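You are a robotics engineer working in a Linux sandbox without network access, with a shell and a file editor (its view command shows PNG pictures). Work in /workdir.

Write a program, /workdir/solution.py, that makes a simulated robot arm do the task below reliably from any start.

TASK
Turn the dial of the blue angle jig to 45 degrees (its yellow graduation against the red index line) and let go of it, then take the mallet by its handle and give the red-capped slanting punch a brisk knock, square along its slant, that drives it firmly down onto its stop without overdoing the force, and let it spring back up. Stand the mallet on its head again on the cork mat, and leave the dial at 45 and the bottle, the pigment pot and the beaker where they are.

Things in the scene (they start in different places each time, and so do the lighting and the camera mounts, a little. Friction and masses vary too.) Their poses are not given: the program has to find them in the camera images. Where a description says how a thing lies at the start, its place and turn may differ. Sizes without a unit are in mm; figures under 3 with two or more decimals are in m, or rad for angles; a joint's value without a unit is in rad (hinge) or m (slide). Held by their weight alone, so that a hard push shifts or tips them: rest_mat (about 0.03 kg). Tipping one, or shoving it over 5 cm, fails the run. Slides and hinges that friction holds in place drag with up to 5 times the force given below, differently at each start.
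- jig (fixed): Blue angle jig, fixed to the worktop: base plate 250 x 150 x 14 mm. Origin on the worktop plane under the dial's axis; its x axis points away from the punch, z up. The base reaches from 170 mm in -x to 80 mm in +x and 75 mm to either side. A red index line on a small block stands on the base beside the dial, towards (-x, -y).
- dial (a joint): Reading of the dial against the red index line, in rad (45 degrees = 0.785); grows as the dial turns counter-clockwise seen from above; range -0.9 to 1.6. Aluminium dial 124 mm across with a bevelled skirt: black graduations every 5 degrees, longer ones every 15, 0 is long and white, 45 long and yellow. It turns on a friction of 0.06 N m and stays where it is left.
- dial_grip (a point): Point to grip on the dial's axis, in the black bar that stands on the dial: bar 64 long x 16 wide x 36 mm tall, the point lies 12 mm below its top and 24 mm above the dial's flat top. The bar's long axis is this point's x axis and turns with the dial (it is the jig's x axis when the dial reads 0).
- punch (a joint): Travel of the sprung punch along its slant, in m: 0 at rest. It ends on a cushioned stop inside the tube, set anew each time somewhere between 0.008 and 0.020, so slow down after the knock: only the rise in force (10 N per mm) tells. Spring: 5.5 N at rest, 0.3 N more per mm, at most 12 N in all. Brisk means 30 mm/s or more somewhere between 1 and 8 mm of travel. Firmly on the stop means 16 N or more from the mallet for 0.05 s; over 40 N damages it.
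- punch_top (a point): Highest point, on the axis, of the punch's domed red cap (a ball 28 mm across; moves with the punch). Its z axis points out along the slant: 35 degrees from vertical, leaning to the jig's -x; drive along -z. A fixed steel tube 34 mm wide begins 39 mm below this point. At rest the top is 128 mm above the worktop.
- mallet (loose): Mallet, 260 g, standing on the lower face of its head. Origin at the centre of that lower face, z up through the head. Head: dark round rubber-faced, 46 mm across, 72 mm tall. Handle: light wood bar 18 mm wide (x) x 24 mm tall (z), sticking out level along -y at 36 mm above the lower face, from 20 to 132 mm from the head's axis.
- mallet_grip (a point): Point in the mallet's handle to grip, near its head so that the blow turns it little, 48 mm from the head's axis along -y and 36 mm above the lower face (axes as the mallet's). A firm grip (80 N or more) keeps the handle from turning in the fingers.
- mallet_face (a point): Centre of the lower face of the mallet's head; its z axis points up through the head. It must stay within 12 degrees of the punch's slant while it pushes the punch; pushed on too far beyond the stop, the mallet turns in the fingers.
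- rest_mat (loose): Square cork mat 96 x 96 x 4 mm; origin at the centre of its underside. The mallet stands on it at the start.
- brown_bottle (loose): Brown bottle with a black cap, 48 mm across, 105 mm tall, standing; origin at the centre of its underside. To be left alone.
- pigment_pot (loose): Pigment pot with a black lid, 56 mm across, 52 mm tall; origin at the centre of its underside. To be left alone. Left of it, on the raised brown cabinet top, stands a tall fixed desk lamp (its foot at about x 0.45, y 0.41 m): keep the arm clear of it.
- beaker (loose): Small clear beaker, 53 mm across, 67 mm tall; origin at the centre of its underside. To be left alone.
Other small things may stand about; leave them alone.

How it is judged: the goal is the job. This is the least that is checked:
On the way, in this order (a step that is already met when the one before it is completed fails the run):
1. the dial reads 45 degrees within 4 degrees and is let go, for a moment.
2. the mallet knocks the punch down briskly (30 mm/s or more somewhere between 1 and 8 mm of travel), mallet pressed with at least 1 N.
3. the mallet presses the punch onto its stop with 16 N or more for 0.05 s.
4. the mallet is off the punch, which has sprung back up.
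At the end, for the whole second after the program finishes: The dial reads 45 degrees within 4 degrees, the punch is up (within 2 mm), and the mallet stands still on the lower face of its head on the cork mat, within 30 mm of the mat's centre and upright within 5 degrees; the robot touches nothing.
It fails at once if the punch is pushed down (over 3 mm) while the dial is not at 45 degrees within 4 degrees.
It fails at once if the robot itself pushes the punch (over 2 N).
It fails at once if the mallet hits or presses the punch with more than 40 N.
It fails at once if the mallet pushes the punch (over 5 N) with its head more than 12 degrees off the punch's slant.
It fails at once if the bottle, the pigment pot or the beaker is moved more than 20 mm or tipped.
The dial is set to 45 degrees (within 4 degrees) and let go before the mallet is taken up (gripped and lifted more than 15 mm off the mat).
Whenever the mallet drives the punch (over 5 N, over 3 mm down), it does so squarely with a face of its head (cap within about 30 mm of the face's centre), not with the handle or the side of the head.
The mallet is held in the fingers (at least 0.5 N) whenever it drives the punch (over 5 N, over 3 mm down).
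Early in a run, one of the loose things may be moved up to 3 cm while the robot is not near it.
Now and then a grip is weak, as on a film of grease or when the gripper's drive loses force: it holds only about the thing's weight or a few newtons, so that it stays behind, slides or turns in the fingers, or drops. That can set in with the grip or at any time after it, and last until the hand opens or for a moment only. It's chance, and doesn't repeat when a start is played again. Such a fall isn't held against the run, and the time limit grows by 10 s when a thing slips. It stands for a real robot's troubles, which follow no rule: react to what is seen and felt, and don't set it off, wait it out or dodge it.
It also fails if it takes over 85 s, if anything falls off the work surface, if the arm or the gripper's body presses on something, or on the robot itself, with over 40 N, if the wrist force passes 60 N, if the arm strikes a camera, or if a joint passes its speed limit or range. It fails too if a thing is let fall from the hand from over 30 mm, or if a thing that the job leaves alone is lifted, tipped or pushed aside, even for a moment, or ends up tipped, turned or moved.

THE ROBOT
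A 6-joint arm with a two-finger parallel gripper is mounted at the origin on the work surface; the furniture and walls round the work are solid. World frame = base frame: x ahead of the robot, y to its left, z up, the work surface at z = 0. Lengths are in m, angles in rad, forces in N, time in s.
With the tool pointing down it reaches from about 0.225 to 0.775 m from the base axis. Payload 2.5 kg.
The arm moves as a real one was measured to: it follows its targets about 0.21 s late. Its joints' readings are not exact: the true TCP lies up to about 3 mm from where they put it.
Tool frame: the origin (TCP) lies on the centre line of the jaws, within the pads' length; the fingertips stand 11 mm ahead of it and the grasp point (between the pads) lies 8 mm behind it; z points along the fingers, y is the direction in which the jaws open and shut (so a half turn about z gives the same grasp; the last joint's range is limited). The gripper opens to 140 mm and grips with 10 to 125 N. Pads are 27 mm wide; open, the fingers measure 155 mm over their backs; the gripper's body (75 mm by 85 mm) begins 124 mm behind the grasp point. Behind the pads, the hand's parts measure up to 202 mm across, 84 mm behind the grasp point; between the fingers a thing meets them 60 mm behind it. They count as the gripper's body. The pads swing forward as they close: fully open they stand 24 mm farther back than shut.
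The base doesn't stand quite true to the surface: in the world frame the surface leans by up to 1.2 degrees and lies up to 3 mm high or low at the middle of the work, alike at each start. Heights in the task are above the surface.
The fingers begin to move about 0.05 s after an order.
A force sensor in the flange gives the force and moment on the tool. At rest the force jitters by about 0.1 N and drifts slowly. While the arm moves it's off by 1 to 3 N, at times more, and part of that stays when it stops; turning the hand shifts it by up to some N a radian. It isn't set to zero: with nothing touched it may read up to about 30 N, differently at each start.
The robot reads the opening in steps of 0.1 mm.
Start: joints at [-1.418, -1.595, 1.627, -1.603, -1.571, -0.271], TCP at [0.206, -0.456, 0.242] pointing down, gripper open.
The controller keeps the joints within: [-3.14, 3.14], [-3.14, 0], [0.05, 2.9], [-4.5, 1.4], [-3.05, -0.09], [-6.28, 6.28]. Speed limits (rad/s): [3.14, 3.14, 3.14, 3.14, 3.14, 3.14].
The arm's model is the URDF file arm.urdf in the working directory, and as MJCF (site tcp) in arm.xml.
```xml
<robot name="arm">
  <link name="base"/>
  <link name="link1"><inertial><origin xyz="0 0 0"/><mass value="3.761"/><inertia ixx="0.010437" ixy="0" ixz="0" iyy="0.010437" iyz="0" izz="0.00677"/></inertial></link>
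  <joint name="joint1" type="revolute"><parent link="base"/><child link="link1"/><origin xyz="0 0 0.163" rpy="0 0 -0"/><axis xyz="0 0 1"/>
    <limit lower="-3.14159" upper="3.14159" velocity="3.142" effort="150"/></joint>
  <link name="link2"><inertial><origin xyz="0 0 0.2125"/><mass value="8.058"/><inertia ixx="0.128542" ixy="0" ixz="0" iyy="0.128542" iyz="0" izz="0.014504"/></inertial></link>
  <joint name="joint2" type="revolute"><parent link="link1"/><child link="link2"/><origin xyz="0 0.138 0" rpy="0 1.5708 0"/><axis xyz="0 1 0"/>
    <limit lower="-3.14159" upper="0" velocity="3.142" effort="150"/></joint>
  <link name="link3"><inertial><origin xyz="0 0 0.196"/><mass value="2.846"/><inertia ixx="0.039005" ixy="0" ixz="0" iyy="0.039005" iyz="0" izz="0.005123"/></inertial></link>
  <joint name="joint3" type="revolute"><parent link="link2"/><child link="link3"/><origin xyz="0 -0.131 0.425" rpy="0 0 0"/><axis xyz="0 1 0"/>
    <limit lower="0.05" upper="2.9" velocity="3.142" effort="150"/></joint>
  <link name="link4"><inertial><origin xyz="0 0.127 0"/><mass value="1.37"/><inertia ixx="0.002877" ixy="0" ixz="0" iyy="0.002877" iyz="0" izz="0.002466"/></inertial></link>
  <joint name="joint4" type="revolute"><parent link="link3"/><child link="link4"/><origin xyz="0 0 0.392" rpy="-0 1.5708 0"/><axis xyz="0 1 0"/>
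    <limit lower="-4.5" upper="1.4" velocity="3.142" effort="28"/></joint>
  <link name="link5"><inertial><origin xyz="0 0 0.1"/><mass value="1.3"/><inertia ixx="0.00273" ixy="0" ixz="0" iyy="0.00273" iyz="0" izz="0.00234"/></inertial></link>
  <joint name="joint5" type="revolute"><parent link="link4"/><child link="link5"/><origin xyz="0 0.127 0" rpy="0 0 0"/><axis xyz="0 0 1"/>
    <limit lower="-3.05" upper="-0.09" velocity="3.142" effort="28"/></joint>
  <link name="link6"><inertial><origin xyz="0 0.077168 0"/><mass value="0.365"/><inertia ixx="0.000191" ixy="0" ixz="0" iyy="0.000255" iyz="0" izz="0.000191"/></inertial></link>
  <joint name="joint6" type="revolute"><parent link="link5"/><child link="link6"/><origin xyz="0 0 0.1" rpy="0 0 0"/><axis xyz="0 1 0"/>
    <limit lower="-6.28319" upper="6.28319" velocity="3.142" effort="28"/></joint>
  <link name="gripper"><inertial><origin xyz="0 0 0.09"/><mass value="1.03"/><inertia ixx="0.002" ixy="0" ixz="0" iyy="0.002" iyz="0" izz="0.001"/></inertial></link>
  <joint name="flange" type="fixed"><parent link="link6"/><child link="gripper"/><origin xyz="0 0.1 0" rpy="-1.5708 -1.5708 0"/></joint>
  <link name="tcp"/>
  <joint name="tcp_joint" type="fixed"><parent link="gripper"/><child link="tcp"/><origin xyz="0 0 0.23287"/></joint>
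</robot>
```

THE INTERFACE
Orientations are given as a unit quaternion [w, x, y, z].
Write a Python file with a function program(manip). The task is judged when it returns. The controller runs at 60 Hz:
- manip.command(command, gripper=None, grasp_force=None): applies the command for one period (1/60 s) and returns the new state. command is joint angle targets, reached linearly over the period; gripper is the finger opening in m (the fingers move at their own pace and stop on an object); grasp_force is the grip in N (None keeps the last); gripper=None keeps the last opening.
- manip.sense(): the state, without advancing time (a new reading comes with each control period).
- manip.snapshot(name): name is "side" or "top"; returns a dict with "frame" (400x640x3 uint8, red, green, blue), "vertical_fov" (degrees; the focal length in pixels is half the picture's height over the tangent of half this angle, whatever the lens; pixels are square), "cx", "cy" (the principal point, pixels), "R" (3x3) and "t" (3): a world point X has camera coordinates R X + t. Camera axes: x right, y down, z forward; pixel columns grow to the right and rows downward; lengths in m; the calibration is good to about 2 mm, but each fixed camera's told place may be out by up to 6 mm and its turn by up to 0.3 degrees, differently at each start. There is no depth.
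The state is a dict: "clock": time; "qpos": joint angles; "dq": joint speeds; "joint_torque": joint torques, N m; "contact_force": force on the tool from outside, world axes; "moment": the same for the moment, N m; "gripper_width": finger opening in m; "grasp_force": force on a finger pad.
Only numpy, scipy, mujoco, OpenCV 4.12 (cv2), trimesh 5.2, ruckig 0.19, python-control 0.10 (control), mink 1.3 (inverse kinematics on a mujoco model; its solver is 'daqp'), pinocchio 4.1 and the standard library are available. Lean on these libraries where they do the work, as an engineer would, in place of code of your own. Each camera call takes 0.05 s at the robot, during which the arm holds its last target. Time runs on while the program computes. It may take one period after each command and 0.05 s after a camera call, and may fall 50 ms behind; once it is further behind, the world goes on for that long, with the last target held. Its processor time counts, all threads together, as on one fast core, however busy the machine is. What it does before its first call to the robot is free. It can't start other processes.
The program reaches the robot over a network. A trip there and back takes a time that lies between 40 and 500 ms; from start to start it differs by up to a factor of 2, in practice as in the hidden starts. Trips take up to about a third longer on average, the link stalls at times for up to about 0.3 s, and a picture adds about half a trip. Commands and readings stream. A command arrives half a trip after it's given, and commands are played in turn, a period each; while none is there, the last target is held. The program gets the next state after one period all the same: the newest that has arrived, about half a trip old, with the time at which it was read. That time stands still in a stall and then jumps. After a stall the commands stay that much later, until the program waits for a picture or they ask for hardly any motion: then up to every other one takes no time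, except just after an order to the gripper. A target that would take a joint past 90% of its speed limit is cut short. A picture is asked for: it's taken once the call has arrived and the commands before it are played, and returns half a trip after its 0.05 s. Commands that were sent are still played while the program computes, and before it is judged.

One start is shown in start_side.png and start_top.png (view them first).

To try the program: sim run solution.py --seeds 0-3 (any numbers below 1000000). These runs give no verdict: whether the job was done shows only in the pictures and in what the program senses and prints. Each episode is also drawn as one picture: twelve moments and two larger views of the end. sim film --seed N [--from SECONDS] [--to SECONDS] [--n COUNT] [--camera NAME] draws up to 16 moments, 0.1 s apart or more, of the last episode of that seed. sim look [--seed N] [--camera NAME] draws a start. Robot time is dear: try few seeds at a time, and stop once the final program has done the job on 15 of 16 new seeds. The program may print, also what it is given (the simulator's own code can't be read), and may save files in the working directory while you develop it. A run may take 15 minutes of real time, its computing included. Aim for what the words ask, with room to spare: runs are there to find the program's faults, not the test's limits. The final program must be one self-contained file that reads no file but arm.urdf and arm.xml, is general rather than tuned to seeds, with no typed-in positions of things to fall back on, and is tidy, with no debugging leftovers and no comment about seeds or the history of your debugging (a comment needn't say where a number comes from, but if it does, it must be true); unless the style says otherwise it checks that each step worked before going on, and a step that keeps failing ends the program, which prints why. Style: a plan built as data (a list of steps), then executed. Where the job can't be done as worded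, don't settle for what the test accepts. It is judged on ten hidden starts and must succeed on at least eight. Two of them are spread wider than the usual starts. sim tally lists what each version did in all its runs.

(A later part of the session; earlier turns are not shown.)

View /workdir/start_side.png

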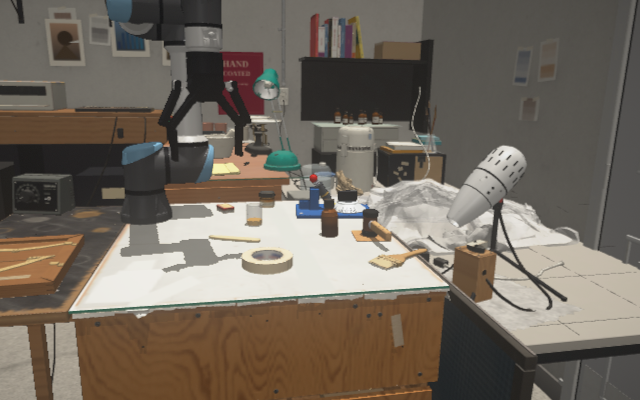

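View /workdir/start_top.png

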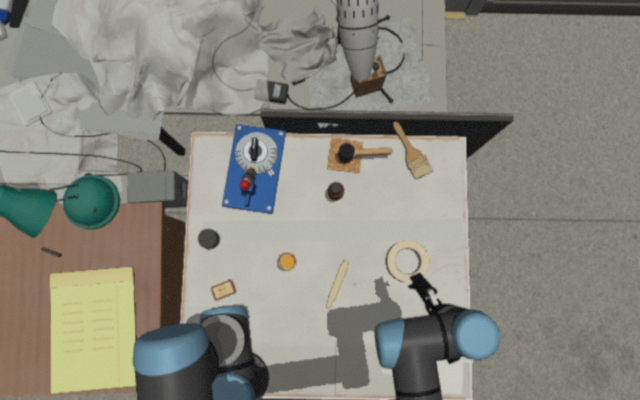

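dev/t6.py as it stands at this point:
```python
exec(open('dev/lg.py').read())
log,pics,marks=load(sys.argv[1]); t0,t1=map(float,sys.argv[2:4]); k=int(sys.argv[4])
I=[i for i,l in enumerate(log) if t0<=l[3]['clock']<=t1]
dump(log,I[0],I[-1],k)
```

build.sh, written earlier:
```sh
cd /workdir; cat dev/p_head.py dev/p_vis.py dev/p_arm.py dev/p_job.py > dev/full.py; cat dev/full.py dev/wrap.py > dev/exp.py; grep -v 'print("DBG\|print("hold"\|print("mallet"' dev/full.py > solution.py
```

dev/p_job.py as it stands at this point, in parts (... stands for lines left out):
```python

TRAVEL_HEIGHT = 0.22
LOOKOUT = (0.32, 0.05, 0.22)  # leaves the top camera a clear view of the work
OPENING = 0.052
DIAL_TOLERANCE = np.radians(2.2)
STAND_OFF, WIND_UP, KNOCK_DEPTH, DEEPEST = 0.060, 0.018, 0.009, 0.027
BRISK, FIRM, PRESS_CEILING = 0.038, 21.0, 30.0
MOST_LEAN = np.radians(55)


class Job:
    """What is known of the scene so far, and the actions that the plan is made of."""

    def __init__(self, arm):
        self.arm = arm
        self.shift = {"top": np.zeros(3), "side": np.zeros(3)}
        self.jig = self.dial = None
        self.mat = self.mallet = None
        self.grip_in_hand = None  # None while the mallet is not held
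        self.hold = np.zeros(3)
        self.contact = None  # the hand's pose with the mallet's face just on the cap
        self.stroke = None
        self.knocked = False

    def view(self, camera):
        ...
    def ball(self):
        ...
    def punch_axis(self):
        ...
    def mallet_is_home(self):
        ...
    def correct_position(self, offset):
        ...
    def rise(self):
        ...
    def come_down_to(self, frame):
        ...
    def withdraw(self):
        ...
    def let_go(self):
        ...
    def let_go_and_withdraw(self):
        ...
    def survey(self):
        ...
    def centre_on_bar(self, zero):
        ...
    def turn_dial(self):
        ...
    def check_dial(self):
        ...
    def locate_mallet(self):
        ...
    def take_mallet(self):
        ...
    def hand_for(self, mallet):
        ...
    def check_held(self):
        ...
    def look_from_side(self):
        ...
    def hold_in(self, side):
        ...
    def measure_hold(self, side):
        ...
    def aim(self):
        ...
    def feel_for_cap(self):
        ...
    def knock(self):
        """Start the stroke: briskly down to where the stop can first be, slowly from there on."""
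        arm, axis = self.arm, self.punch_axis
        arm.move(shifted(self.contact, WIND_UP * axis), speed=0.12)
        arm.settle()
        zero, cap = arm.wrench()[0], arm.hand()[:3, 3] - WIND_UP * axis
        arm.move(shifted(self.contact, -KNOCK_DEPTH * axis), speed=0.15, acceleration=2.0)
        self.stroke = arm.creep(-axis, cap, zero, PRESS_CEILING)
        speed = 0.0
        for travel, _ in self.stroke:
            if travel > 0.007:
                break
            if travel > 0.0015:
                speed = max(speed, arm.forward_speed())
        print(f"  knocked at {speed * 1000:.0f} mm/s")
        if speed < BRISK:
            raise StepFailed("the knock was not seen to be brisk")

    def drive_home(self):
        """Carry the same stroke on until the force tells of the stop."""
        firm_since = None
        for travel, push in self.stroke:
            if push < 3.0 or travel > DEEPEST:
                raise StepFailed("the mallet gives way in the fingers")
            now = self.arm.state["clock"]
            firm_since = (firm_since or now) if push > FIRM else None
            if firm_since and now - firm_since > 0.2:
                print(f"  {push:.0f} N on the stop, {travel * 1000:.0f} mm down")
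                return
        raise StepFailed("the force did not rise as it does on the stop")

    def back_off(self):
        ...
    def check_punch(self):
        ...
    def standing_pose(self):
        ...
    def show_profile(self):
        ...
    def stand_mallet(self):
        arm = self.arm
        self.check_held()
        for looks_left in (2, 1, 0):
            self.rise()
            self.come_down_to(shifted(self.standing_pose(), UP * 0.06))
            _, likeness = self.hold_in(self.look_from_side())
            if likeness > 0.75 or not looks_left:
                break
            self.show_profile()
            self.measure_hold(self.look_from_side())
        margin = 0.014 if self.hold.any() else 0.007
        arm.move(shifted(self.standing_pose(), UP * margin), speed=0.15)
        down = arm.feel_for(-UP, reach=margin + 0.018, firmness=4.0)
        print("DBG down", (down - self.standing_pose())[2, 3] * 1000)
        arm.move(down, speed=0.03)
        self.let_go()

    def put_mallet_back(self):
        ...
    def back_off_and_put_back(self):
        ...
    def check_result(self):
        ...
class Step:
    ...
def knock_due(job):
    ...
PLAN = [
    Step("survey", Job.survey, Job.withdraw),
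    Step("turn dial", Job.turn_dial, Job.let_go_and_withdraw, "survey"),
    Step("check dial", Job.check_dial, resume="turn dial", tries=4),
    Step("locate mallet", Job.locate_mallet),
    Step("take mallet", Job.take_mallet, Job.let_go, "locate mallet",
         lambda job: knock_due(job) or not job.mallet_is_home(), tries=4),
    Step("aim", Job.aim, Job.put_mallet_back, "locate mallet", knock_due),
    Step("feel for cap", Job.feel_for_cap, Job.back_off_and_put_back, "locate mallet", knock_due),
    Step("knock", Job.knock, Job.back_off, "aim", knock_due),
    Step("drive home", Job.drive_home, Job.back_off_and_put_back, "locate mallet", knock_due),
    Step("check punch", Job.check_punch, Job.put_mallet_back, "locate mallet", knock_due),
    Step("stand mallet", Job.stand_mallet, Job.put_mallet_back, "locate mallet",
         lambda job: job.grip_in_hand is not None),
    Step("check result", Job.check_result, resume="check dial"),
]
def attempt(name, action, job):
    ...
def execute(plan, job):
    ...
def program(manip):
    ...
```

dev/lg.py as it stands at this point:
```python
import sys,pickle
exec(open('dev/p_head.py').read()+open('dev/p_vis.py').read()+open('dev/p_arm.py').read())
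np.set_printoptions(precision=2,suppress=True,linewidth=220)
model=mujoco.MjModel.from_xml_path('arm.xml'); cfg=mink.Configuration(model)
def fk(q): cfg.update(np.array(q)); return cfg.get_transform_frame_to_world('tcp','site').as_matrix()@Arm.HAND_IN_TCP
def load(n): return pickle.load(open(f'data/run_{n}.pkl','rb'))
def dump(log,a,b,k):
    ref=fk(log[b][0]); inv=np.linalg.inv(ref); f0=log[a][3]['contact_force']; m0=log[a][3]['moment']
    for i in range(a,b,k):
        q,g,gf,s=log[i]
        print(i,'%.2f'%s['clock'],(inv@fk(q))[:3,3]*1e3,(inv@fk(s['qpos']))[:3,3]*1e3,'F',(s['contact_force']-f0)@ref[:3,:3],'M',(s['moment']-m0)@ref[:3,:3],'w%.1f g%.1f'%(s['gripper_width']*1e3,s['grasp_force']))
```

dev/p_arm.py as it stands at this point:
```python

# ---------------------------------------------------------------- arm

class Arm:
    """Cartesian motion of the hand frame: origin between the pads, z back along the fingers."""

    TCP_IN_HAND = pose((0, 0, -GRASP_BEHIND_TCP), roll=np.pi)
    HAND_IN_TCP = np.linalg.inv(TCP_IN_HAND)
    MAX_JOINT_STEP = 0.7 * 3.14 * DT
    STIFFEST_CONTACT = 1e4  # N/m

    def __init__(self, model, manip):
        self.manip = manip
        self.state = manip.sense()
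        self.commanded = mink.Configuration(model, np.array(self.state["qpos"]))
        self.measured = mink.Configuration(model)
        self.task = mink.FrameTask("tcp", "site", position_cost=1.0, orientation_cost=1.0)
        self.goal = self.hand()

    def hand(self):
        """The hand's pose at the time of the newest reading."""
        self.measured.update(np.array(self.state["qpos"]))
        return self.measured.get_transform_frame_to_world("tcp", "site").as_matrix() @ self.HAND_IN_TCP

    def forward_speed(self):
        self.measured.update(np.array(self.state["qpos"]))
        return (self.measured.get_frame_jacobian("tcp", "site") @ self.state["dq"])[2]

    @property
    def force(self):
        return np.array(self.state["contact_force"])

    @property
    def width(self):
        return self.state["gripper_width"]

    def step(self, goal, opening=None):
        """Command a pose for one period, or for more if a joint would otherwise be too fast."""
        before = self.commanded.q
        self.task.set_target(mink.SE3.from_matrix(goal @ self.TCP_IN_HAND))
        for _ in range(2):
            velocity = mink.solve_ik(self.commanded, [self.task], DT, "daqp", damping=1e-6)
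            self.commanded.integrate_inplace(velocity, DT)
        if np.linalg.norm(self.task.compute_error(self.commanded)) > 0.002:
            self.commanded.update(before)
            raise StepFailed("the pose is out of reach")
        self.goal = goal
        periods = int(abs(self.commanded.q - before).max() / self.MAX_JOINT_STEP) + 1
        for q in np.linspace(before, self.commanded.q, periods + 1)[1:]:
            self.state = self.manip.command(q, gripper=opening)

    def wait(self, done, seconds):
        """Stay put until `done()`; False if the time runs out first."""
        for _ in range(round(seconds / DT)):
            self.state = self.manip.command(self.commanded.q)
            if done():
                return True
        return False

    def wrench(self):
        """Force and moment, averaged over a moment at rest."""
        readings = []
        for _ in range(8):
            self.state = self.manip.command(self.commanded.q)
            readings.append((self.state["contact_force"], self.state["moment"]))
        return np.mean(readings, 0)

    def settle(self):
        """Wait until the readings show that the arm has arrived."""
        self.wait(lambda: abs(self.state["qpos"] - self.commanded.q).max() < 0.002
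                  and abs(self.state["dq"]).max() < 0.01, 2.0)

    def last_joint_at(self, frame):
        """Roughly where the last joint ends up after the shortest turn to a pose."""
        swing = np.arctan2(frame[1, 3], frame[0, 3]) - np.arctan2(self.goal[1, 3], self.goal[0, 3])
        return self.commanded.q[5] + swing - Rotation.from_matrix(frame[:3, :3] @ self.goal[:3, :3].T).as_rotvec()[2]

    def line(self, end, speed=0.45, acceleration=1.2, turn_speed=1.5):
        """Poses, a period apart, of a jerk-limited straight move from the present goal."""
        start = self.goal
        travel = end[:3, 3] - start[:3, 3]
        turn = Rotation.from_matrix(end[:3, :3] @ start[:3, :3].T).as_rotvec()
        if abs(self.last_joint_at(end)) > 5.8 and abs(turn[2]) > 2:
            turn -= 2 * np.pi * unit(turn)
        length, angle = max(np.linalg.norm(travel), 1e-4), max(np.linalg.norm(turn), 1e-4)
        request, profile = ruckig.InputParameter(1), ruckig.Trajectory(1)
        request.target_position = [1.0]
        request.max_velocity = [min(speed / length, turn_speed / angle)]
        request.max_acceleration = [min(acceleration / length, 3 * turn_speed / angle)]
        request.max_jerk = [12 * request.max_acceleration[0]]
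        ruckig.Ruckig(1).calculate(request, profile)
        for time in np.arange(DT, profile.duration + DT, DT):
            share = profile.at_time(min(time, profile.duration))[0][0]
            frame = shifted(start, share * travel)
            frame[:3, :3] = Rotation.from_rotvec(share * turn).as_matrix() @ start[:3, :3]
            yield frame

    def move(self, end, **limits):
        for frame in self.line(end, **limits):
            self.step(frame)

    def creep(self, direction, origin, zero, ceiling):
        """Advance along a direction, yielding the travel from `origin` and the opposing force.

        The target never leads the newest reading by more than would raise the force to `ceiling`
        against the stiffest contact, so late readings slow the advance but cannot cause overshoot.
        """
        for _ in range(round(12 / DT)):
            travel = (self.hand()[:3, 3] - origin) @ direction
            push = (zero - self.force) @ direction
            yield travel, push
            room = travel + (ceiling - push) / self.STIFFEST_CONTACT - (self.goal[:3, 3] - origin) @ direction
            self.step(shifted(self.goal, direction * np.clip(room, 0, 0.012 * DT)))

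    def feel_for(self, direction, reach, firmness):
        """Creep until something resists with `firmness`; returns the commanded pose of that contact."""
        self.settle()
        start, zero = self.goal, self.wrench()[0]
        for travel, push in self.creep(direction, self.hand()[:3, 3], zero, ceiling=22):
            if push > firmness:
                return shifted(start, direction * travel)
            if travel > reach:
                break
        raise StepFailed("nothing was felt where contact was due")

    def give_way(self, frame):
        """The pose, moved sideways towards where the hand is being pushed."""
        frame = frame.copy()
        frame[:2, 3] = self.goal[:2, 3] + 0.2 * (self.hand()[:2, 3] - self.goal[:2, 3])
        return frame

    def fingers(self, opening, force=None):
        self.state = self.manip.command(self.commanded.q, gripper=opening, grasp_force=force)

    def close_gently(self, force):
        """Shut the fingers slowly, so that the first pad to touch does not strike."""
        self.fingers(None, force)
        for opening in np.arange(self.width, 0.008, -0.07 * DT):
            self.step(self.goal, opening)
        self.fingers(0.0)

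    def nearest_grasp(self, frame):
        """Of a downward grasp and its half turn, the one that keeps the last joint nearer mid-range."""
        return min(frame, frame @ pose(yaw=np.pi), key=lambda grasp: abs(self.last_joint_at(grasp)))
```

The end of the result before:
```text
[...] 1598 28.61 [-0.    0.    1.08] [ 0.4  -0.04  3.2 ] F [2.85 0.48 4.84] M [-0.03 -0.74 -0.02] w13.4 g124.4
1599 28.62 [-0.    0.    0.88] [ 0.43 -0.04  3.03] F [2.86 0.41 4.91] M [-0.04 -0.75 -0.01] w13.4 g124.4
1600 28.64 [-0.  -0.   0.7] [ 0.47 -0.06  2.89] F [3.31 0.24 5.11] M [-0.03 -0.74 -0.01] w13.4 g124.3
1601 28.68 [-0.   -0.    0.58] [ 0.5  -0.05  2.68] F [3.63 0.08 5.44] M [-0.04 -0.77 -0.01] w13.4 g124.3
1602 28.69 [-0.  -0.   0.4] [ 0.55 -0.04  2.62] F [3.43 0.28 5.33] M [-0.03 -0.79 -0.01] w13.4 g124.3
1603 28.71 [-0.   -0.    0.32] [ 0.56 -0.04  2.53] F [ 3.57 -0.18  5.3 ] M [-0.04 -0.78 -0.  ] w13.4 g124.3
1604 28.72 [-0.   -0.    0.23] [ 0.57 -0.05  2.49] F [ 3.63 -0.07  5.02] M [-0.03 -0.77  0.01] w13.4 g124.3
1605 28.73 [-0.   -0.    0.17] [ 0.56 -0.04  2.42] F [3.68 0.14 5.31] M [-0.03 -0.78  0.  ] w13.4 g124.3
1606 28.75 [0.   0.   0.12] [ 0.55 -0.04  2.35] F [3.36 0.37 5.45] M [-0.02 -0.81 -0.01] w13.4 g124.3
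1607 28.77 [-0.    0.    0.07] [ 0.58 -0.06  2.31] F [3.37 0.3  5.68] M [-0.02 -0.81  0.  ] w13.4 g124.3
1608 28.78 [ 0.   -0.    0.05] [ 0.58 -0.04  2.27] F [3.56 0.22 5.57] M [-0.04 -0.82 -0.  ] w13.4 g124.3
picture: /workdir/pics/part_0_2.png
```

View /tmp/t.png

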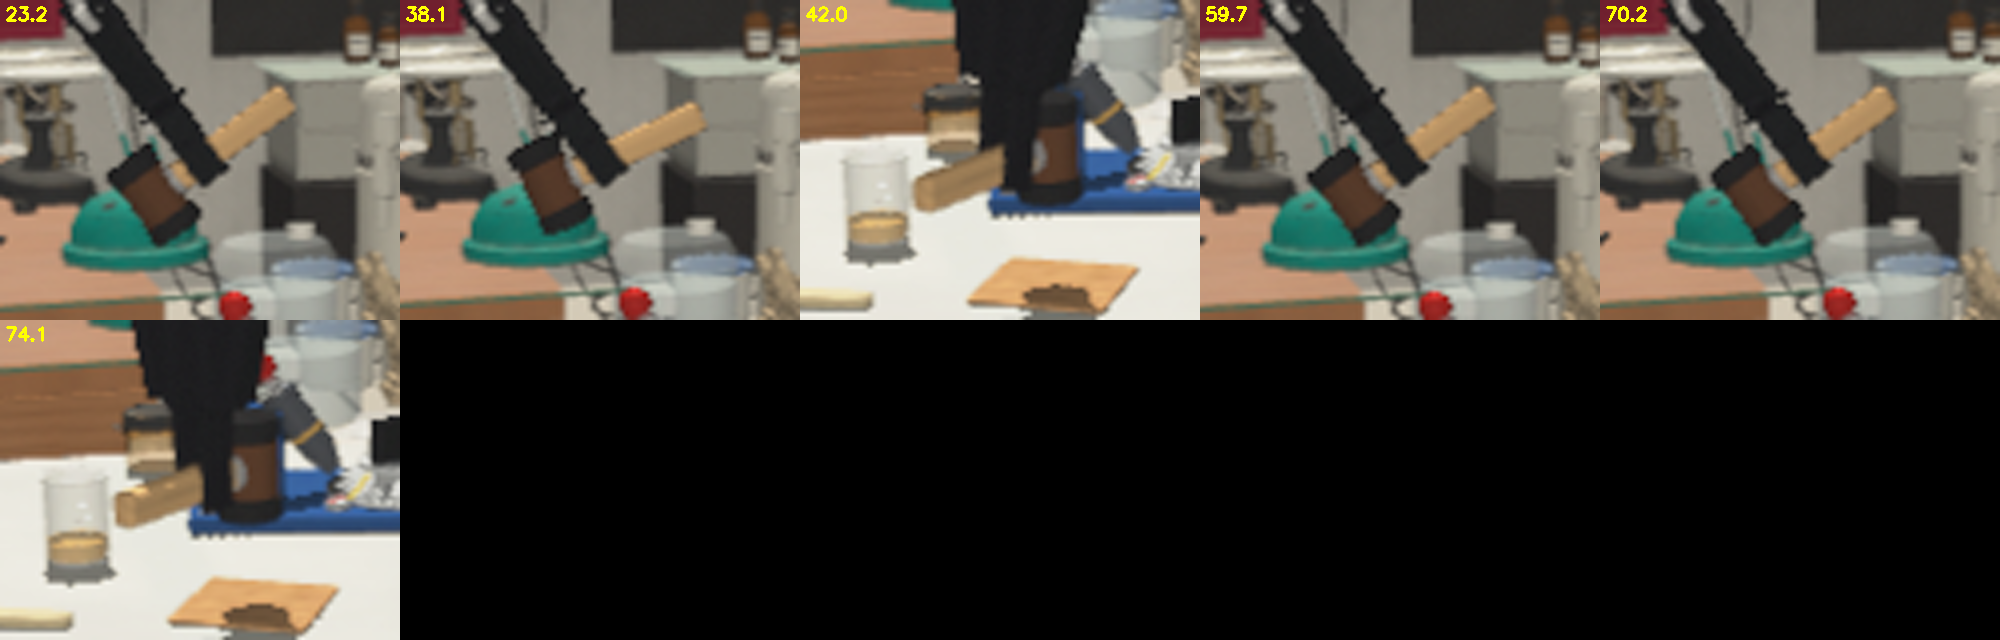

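```bash
cd /workdir; cat > dev/t7.py <<'E'
exec(open('dev/lg.py').read())
import glob
for f in sorted(glob.glob('data/run_*')):
    log,pics,marks=pickle.load(open(f,'rb'))
    H=np.array([fk(l[0]) for l in log]); v=np.r_[0,np.einsum('ij,ij->i',np.diff(H[:,:3,3],axis=0),H[1:,:3,2])*60]
    tilt=np.abs(H[:,2,2]-np.cos(SLANT))<.002
    i=0
    while i<len(log)-60:
        if tilt[i] and v[i]<-.05 and abs(v[i-14:i-8]).max()<.003 and abs(v[i+30:i+40]).max()<.02 and v[i+25:i+40].max()<.001 and np.linalg.norm(H[i+40,:3,3]-H[i-8,:3,3])<.032:
            R=H[i,:3,:3]; R=R@np.diag([1,1,1] if R[2,0]>0 else [-1,-1,1])
            W=np.array([[l[3]['contact_force']@R,l[3]['moment']@R] for l in log[i-12:i+700]]); W-=W[:8].mean(0)
            j=40+np.argmax(v[i+28:]>.02); W=W[:j]
            drag=(.048*W[:,0,2]-W[:,1,1])/.35; sp=(W[:,0,2]>3)&(W[:,0,2]<13)
            print(f[9:19],'spring drag %.1f..%.1f'%(drag[sp].min(),drag[sp].max()),'all %.1f..%.1f'%(drag.min(),drag.max()),'Fx',W[:,0,0].min().round(1),W[:,0,0].max().round(1),'minpush',W[50:,0,2].min().round(1), drag[30:130:10].round(1))
            i+=j
        i+=1
E
python dev/t7.py
```

```text
7384205447 spring drag -1.0..0.9 all -1.7..0.9 Fx -1.8 1.6 minpush 6.5 [-0.   0.1 -0.1 -0.3 -0.3 -0.5 -0.5 -0.6 -0.6 -0.6]
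7866261239 spring drag -0.8..0.8 all -2.5..0.8 Fx -3.0 0.8 minpush 6.0 [ 0.1 -0.1 -0.  -0.3 -0.4 -0.4 -0.5 -0.5 -0.5 -0.6]
7870440766 spring drag -0.8..0.8 all -2.1..0.8 Fx -1.7 1.3 minpush 7.1 [ 0.2  0.   0.1 -0.2 -0.4 -0.3 -0.3 -0.4 -0.5 -0.6]
7870689596 spring drag -0.6..0.7 all -1.9..0.7 Fx -2.0 1.7 minpush 6.9 [ 0.1  0.   0.  -0.3 -0.4 -0.3 -0.4 -0.5 -0.7 -1.2]
7871317796 spring drag -0.8..1.0 all -1.6..1.0 Fx -1.4 1.0 minpush 6.9 [ 0.1  1.   0.  -0.2 -0.2 -0.2 -0.2 -0.4 -0.4 -0.4]
8070355725 spring drag -1.0..0.8 all -2.7..0.8 Fx -3.0 1.1 minpush 6.1 [ 0.   0.1  0.  -0.2 -0.5 -0.7 -0.7 -0.6 -0.6 -0.7]
8072460306 spring drag -0.7..0.9 all -1.6..0.9 Fx -1.4 2.2 minpush 5.0 [-0.   0.1  0.3 -0.1 -0.3 -0.3 -0.4 -0.4 -0.5 -0.5]
8074652960 spring drag -1.1..0.5 all -2.7..0.5 Fx -2.8 0.9 minpush 6.2 [ 0.1  0.2 -0.1 -0.5 -0.5 -0.7 -0.6 -0.6 -0.8 -0.7]
8135738505 spring drag -1.1..0.3 all -2.5..0.3 Fx -2.5 1.0 minpush 7.8 [ 0.2  0.1 -0.1 -0.5 -0.6 -0.5 -0.6 -0.7 -0.7 -0.8]
8141921697 spring drag -1.2..0.5 all -2.8..0.5 Fx -3.1 0.4 minpush 5.9 [ 0.1 -0.1 -0.2 -0.5 -0.8 -0.8 -0.8 -0.8 -0.9 -0.9]
8145679901 spring drag 1.7..9.3 all -0.1..9.3 Fx -0.5 9.5 minpush 4.9 [0.  0.1 1.7 3.  3.3 3.4 3.6 3.9 4.  4.4]
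8145679901 spring drag -1.1..0.7 all -2.5..0.7 Fx -2.7 0.9 minpush 5.7 [-0.   0.1  0.  -0.2 -0.4 -0.5 -0.5 -0.5 -0.5 -0.6]
```

```bash
cd /workdir; python dev/t6.py 7871317796 33.4 35.9 5 | cut -c1-125; python dev/t6.py 7871317796 14.0 16.7 6 | cut -c1-125
```

View /workdir/pics/film_17_9.png

```text
1870 33.42 [  0.     0.   -20.99] [ -0.01  -0.2  -21.22] F [0. 0. 0.] M [0. 0. 0.] w12.6 g127.1
1875 33.51 [  0.     0.   -24.63] [  0.01  -0.19 -21.24] F [-0.17  0.22 -0.03] M [-0.01 -0.02 -0.  ] w12.6 g127.1
1880 33.58 [  0.     0.   -35.28] [ -0.02  -0.18 -21.23] F [0.1  0.41 0.07] M [-0.01 -0.02 -0.02] w12.6 g127.1
1885 33.67 [  0.     0.   -47.78] [  0.    -0.17 -21.38] F [-0.51  0.49  0.35] M [-0.   -0.01 -0.01] w12.6 g127.1
1890 33.75 [  0.     0.   -60.28] [  0.01  -0.12 -22.45] F [-0.22  0.25  1.41] M [-0.01 -0.01 -0.  ] w12.6 g127.1
1895 33.82 [  0.     0.   -71.39] [  0.02  -0.03 -25.1 ] F [-0.51 -0.12  2.02] M [ 0.   -0.02 -0.01] w12.6 g127.1
1900 33.92 [  0.     0.   -75.73] [  0.07   0.09 -34.51] F [-0.44  0.98  2.12] M [ 0.01 -0.   -0.  ] w12.6 g127.1
1905 34.00 [  0.     0.   -75.91] [  0.05   0.09 -43.66] F [-0.44 -0.79  0.22] M [-0.01 -0.02  0.  ] w12.6 g127.1
1910 34.08 [  0.     0.   -75.91] [  0.04   0.05 -54.79] F [-0.64  0.    0.96] M [-0.   -0.02 -0.01] w12.6 g127.1
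1915 34.16 [  0.     0.   -75.91] [ -0.    -0.16 -63.71] F [ 0.41 -0.18 -0.15] M [-0.01 -0.02 -0.01] w12.6 g127.1
1920 34.26 [  0.     0.   -75.91] [ -0.03  -0.29 -70.95] F [-0.89  0.88 -0.75] M [-0.01 -0.03  0.02] w12.6 g127.1
1925 34.33 [  0.     0.   -75.91] [ -0.    -0.28 -73.57] F [-0.21  0.51 -0.34] M [-0.01 -0.01 -0.01] w12.6 g127.1
1930 34.42 [  0.     0.   -75.91] [ -0.01  -0.26 -75.14] F [-0.33 -0.16 -0.02] M [ 0.01 -0.03 -0.  ] w12.6 g127.1
1935 34.50 [  0.     0.   -75.91] [  0.04  -0.18 -75.59] F [ 0.1  -1.17  2.77] M [-0.34 -0.03  0.05] w12.6 g127.3
1940 34.59 [  0.     0.   -75.91] [  0.07  -0.12 -75.71] F [ 0.1  -1.45  3.98] M [-0.51  0.03  0.07] w12.6 g127.5
1945 34.67 [  0.     0.   -76.11] [  0.05  -0.09 -75.76] F [-0.36 -1.63  4.88] M [-0.55  0.06  0.09] w12.6 g127.5
1950 34.75 [  0.     0.   -77.11] [  0.04  -0.07 -75.77] F [ 0.01 -1.62  4.92] M [-0.56  0.07  0.09] w12.6 g127.6
1955 34.83 [  0.    0.  -77.9] [  0.1   -0.05 -75.76] F [ 0.09 -1.55  4.98] M [-0.58  0.08  0.07] w12.6 g127.6
1960 34.92 [  0.     0.   -77.91] [  0.08  -0.03 -75.8 ] F [ 0.14 -1.84  5.79] M [-0.64  0.07  0.06] w12.6 g127.7
1965 35.01 [  0.    0.  -77.9] [  0.14   0.05 -76.09] F [ 0.94 -2.85  9.76] M [-1.07  0.01  0.13] w12.6 g128.2
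1970 35.08 [  0.     0.   -76.59] [  0.25   0.15 -76.33] F [ 0.92 -3.32 14.06] M [-1.46  0.19  0.14] w12.6 g128.6
1975 35.17 [  0.     0.   -76.18] [  0.26   0.29 -76.42] F [ 1.08 -5.3  17.15] M [-1.89  0.21  0.17] w12.6 g128.9
1980 35.25 [  0.     0.   -76.18] [  0.27   0.33 -76.44] F [ 1.31 -5.54 17.76] M [-2.03  0.26  0.19] w12.6 g129.0
1985 35.33 [  0.     0.   -76.18] [  0.18   0.28 -76.29] F [ 0.85 -3.83 12.69] M [-1.35  0.31  0.15] w12.6 g128.7
1990 35.42 [  0.     0.   -76.18] [ -0.03   0.08 -76.45] F [-0.14 -0.19  2.35] M [-0.    0.08 -0.02] w26.6 g0.0
1995 35.51 [  0.     0.   -76.18] [  0.01   0.01 -76.42] F [-0.02  0.01  2.99] M [-0.    0.09 -0.  ] w47.5 g0.0
2000 35.57 [  0.     0.   -74.79] [  0.03   0.03 -76.33] F [-0.18 -0.31  2.58] M [-0.    0.08 -0.01] w52.0 g0.0
2005 35.67 [  0.     0.   -66.46] [ -0.02   0.01 -76.22] F [-0.13 -0.04  2.75] M [-0.    0.1   0.01] w52.0 g0.0
2010 35.76 [  0.     0.   -49.79] [ -0.01  -0.01 -76.2 ] F [-0.13 -0.33  2.66] M [-0.    0.09 -0.01] w52.0 g0.0
2015 35.83 [  0.    0.  -24.8] [  0.01  -0.07 -75.93] F [-0.33 -0.69  2.42] M [0.   0.09 0.01] w52.0 g0.0
775 14.01 [  0.     0.   -17.39] [ 0.15  0.74 23.64] F [0. 0. 0.] M [0. 0. 0.] w52.0 g0.0
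781 14.12 [  0.     0.   -17.39] [0.06 0.33 2.34] F [-1.67  0.37 -0.35] M [-0.01  0.01  0.01] w52.0 g0.0
787 14.22 [  0.     0.   -17.39] [ 0.01 -0.02 -9.63] F [-0.21  0.84 -0.84] M [-0.02  0.    0.01] w52.0 g0.0
793 14.32 [  0.     0.   -17.39] [ -0.01   0.01 -14.24] F [-0.79  1.63 -0.58] M [-0.03 -0.01 -0.  ] w52.0 g0.0
799 14.42 [  0.     0.   -17.39] [ -0.01  -0.02 -16.06] F [-0.67  1.82 -0.64] M [-0.03  0.   -0.  ] w52.0 g0.0
805 14.52 [  0.     0.   -17.39] [ -0.01  -0.01 -16.87] F [-0.27  1.7  -0.63] M [-0.02  0.   -0.01] w52.0 g0.0
811 14.62 [  0.     0.   -17.39] [  0.01  -0.02 -17.21] F [-0.19  1.77 -0.22] M [-0.01  0.   -0.01] w52.0 g0.0
817 14.71 [  0.     0.   -17.39] [ -0.    -0.02 -17.31] F [-0.4   1.88 -0.07] M [-0.01  0.02  0.01] w52.0 g0.0
823 14.81 [  0.     0.   -17.39] [  0.01  -0.   -17.34] F [-0.17  1.58  0.26] M [-0.02  0.    0.  ] w52.0 g0.0
829 14.93 [  0.     0.   -17.39] [ -0.01  -0.02 -17.38] F [-0.36  1.57  0.11] M [-0.02  0.02 -0.  ] w52.0 g0.0
835 15.03 [  0.     0.   -17.39] [  0.01  -0.01 -17.37] F [-0.3   1.74 -0.16] M [-0.01  0.01 -0.  ] w45.9 g0.0
841 15.12 [  0.     0.   -17.39] [  0.01   0.   -17.39] F [-0.15  1.48  0.09] M [-0.02  0.01  0.  ] w40.1 g0.0
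847 15.21 [  0.     0.   -17.39] [  0.01  -0.01 -17.4 ] F [-0.24  1.75  0.15] M [-0.02  0.02 -0.  ] w33.9 g0.0
853 15.32 [  0.     0.   -17.39] [  0.03  -0.01 -17.4 ] F [-0.19  1.46 -0.05] M [-0.01  0.01  0.01] w25.6 g0.0
859 15.42 [  0.     0.   -17.39] [  0.05   0.15 -17.27] F [ 0.58  1.7  -0.4 ] M [ 0.49 -0.21 -0.16] w19.2 g6.2
865 15.51 [  0.     0.   -17.39] [  0.02   0.12 -17.27] F [-0.12  2.    0.97] M [ 0.11  0.   -0.02] w17.3 g19.8
871 15.62 [  0.     0.   -17.39] [  0.03   0.16 -17.2 ] F [ 4.69  1.25 14.08] M [-0.16 -1.35 -0.01] w14.3 g87.7
877 15.72 [  0.     0.   -16.03] [  0.19   0.32 -16.91] F [-0.59  2.28  0.34] M [ 0.16  0.09 -0.01] w14.7 g90.2
883 15.80 [  0.     0.   -10.26] [  0.09   0.21 -17.17] F [0.13 2.42 1.24] M [ 0.34 -0.15 -0.03] w17.3 g20.8
889 15.91 [ 0.    0.   -5.62] [  0.11   0.23 -17.15] F [0.02 2.45 1.33] M [ 0.36 -0.15 -0.04] w17.3 g18.6
895 16.00 [ 0.    0.   -5.39] [ -0.03   0.02 -16.66] F [-1.02  1.86 -1.06] M [ 0.18  0.13 -0.03] w17.3 g18.3
901 16.11 [ 0.    0.   -5.39] [ -0.03  -0.11 -13.53] F [-1.2   1.13 -2.5 ] M [ 0.12  0.04 -0.02] w17.3 g17.2
907 16.22 [ 0.    0.   -5.39] [ 0.01 -0.14 -9.45] F [-0.07  1.   -3.37] M [-0.02 -0.12  0.02] w12.6 g126.8
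913 16.32 [ 0.    0.   -5.39] [-0.02 -0.13 -7.15] F [-0.27  1.03 -3.23] M [-0.02 -0.12  0.01] w12.6 g126.8
919 16.41 [ 0.    0.   -5.39] [ 0.   -0.16 -6.35] F [-0.35  0.96 -3.33] M [-0.02 -0.11  0.01] w12.6 g126.8
925 16.52 [ 0.    0.   -5.39] [-0.   -0.18 -5.97] F [-0.22  1.18 -3.16] M [-0.03 -0.12  0.01] w12.6 g126.8
931 16.62 [ 0.    0.   -5.09] [ 0.01 -0.2  -5.79] F [-0.25  1.13 -3.56] M [-0.03 -0.12 -0.01] w12.6 g126.8
```

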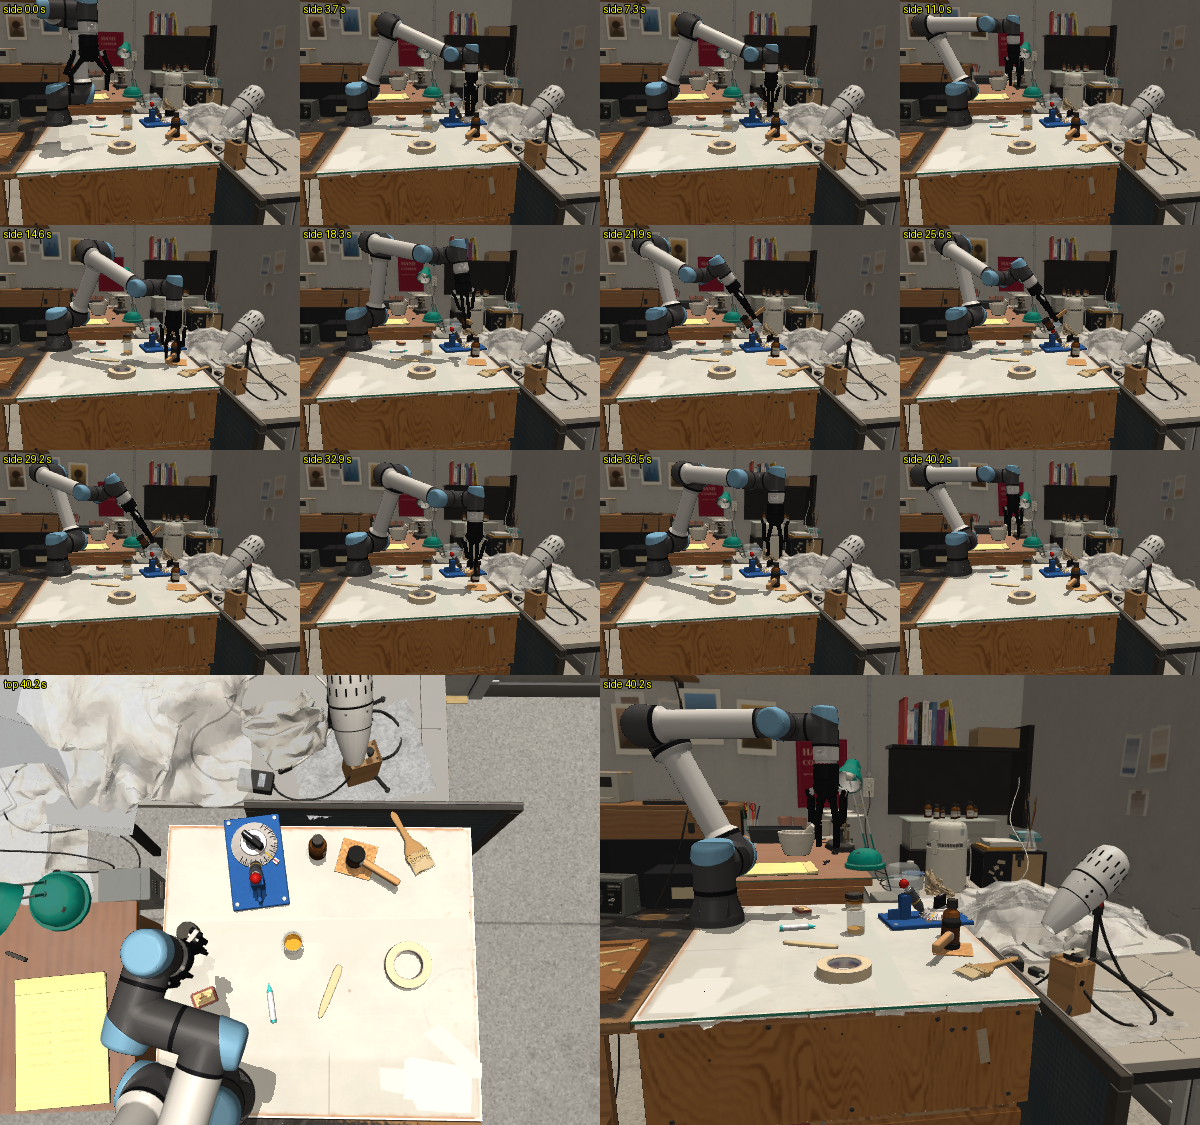

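```bash
cd /workdir; python - <<'E'
s=open('dev/p_job.py').read()
s=s.replace("        self.stroke = None\n","        self.stroke = self.unloaded = None\n")
s=s.replace('''        zero, cap = arm.wrench()[0], arm.hand()[:3, 3] - WIND_UP * axis
''','''        self.unloaded, cap = arm.wrench(), arm.hand()[:3, 3] - WIND_UP * axis
''').replace("arm.creep(-axis, cap, zero, PRESS_CEILING)","arm.creep(-axis, cap, self.unloaded[0], PRESS_CEILING)")
s=s.replace('''        firm_since = None
        for travel, push in self.stroke:
            if push < 3.0 or travel > DEEPEST:
''','''        pivot = (self.contact @ self.grip_in_hand)[:3, 1]
        firm_since = None
        for travel, push in self.stroke:
            # A mallet that begins to turn in the fingers drags its face across the cap.
            moment = (self.arm.state["moment"] - self.unloaded[1]) @ pivot
            drag = (GRIP_FROM_HEAD * push - moment) / FACE_FROM_SENSOR
            if push < 2.5 or drag > 0.6 + 0.2 * push or travel > DEEPEST:
''')
s=s.replace("MOST_LEAN =","FACE_FROM_SENSOR = 0.35  # lever of a sideways force on the mallet's face\nMOST_LEAN =")
s=s.replace("else 0.007","else 0.008")
open('dev/p_job.py','w').write(s)
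s=open('dev/p_arm.py').read()
s=s.replace("speed=0.45, acceleration=1.2, turn_speed=1.5","speed=0.55, acceleration=1.4, turn_speed=1.8")
open('dev/p_arm.py','w').write(s)
E
cat > dev/inject.py <<'E'

_att = attempt
_F = dict(t=None, done=False)
def attempt(name, action, job):
    if name == FAULT[0] and not _F['done']:
        _F['t'] = len(job.arm.manip.log) + int(FAULT[1]*60); _F['done'] = True
    return _att(name, action, job)
_cmd = _Rec.command
def _inj(s, q, gripper=None, grasp_force=None):
    t = _F['t']
    if t is not None and len(s.log) >= t:
        if gripper is not None and gripper > .04: _F['t'] = None
        elif len(s.log) < t + FAULT[2]*60: gripper, grasp_force = FAULT[3], 10
        else: gripper, grasp_force = 0.0, 125; _F['t'] = None
    return _cmd(s, q, gripper, grasp_force)
_Rec.command = _inj
E
sh dev/build.sh
mk(){ (cat dev/exp.py; echo "FAULT = $2"; cat dev/inject.py) > dev/$1.py; }
mk fa "('aim', 1.3, 99, 0.0179)"; mk fb "('stand mallet', 1.0, 0.8, 0.0179)"; mk fc "('drive home', 0.5, 99, 0.0176)"
(sim run dev/fa.py --seeds 20 > /tmp/a.txt; sim run dev/fb.py --seeds 21 > /tmp/b.txt; sim run dev/fc.py --seeds 22 >/tmp/c.txt); cat /tmp/[abc].txt
```

```text
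seed 20: ran (51.63 s, 0.36 s of it while the program computed)
  peaks (forces smoothed over 0.04 s; joint_speed as a share of its limit): {'wrist_N': 25.95, 'joint_speed': 0.57}
  printed:
      0.0 s  survey
      0.0 s  turn dial
    DBG offset [2.2948 8.8935] {'top': array([-0.0004,  0.    ,  0.    ]), 'side': array([0.0004, 0.    , 0.0059])} -0.3627314794499614
      9.4 s  check dial
      the dial reads 45.5 degrees
     11.3 s  locate mallet
    mallet 382 [np.float32(0.5027294), np.float32(0.22275002)]
     11.3 s  take mallet
    DBG moment 0.09447154325070896 0.01323 124.30667527805781
     17.8 s  aim
    hold -45.86708782213963 [-33.43  -9.93] 1.3676578828657664 0.16097812444623377
      the mallet sits -46 degrees off level in the fingers
      failed: the mallet has slipped in the fingers
     22.2 s  recover
    hold 43.873194695084365 [7.93 9.96] 0.49166186169370696 0.5354278516808149
    hold -67.84567869030809 [-53.   -27.21] 0.23555165025909264 0.004109562215188056
      the mallet sits -68 degrees off level in the fingers
    hold 16.58136351456107 [-62.61 -24.57] 0.4045816802086457 0.15948679939655472
    hold -67.85408440973835 [-53.   -27.21] 0.28842648463522874 0.9615464853411919
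    hold 16.718873385392467 [-63.  -25.5] 0.40241246784074386 0.1627318500417275
      failed: nothing was felt where contact was due
     46.9 s  locate mallet
    mallet 449 [np.float32(0.22120242), np.float32(0.21875879)]
      failed: the mallet is not to be seen
     49.1 s  locate mallet
    mallet 296 [np.float32(0.22243458), np.float32(0.22380096)]
      failed: the mallet is not to be seen
     49.1 s  locate mallet
    mallet 265 [np.float32(0.22165166), np.float32(0.22553988)]
      failed: the mallet is not to be seen
    Giving up: 'locate mallet' failed 3 times; last because the mallet is not to be seen.
    LOG data/run_8437604135.pkl
seed 20 drawn, picture: /workdir/pics/film_24_20.png
1 run
seed 21: stopped at 29.22 s: the force at the wrist passed 60 N (29.22 s)
  peaks (forces smoothed over 0.04 s; joint_speed as a share of its limit): {'wrist_N': 61.62, 'joint_speed': 0.56}
  printed:
      0.0 s  survey
      0.0 s  turn dial
    DBG offset [-1.7191 -2.7568] {'top': array([-0.0043,  0.    ,  0.    ]), 'side': array([0.0043, 0.    , 0.0089])} -16.767416475866455
      8.8 s  check dial
      the dial reads 44.4 degrees
     10.8 s  locate mallet
    mallet 672 [np.float32(0.42963088), np.float32(0.23513007)]
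     10.8 s  take mallet
    DBG moment 0.12208685089061105 0.01323 124.5711830414075
     16.4 s  aim
    hold -0.5813635145610722 [4.18 0.5 ] 1.185378933345013 0.9772578992050761
     19.0 s  feel for cap
    DBG contact -1.0068759315863836
     21.9 s  knock
      knocked at 50 mm/s
     23.7 s  drive home
      25 N on the stop, 16 mm down
     25.5 s  check punch
    hold -0.15202246320638166 [3.5  1.25] 1.19778624271474 0.970717529968799
     26.7 s  stand mallet
    LOG data/run_8518420218.pkl
seed 21 drawn, picture: /workdir/pics/film_25_21.png
1 run
seed 22: ran (73.07 s, 0.26 s of it while the program computed)
  peaks (forces smoothed over 0.04 s; joint_speed as a share of its limit): {'wrist_N': 22.86, 'joint_speed': 0.59}
  printed:
      0.0 s  survey
      0.0 s  turn dial
    DBG offset [0.6475 4.9607] {'top': array([-0.0016,  0.    ,  0.    ]), 'side': array([ 0.0016, -0.    , -0.0039])} -1.4552802034256582
      8.8 s  check dial
      the dial reads 44.0 degrees
     10.7 s  locate mallet
    mallet 978 [np.float32(0.51618457), np.float32(0.26922873)]
     10.7 s  take mallet
    DBG moment -0.02460240444655454 0.01755 9.656292647123337
      failed: the mallet's head did not come up with the hand
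     17.2 s  recover
     17.5 s  locate mallet
    mallet 990 [np.float32(0.5086802), np.float32(0.36184457)]
     19.8 s  take mallet
    DBG moment 0.10804447259361391 0.01323 124.30305528130702
     25.0 s  aim
    hold 0.30634377289827697 [1.61 0.  ] 0.9550727306769369 0.9883696247309146
     28.2 s  feel for cap
    DBG contact -1.5071481158335764
     31.5 s  knock
      knocked at 53 mm/s
     33.4 s  drive home
      failed: the mallet gives way in the fingers
     34.1 s  recover
    hold 2.5645520757005746 [1.25 0.86] 0.9580505929304278 0.949222885699354
    hold 1.7104676659622207 [-4.39 -3.14] 0.6826719519845321 0.9482356598467659
    DBG down -0.8616334445257362
     42.8 s  locate mallet
    mallet 1017 [np.float32(0.50518733), np.float32(0.27036017)]
     45.0 s  take mallet
    DBG moment 0.08211364659043777 0.01323 124.2246736285415
     50.3 s  aim
    hold 0.8563832562238674 [0.75 0.  ] 0.9866527150670923 0.9820715593475058
     53.7 s  feel for cap
    DBG contact -1.5036460959564675
     56.8 s  knock
      knocked at 51 mm/s
     58.7 s  drive home
      25 N on the stop, 15 mm down
     60.4 s  check punch
    hold 1.716574538906956 [1.61 1.25] 0.9351987915070322 0.9653463417703118
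     61.7 s  stand mallet
    hold 1.5729577951308231 [ 0.   -2.36] 0.7097188708908447 0.9915457071148682
    DBG down 0.787389625876253
     68.7 s  check result
      the dial reads 44.0 degrees
    mallet 969 [np.float32(0.49464816), np.float32(0.26901975)]
    DBG final [-7.31  4.56 36.  ]
    Done.
    LOG data/run_8696748255.pkl
seed 22 drawn, picture: /workdir/pics/film_26_22.png
1 run
```

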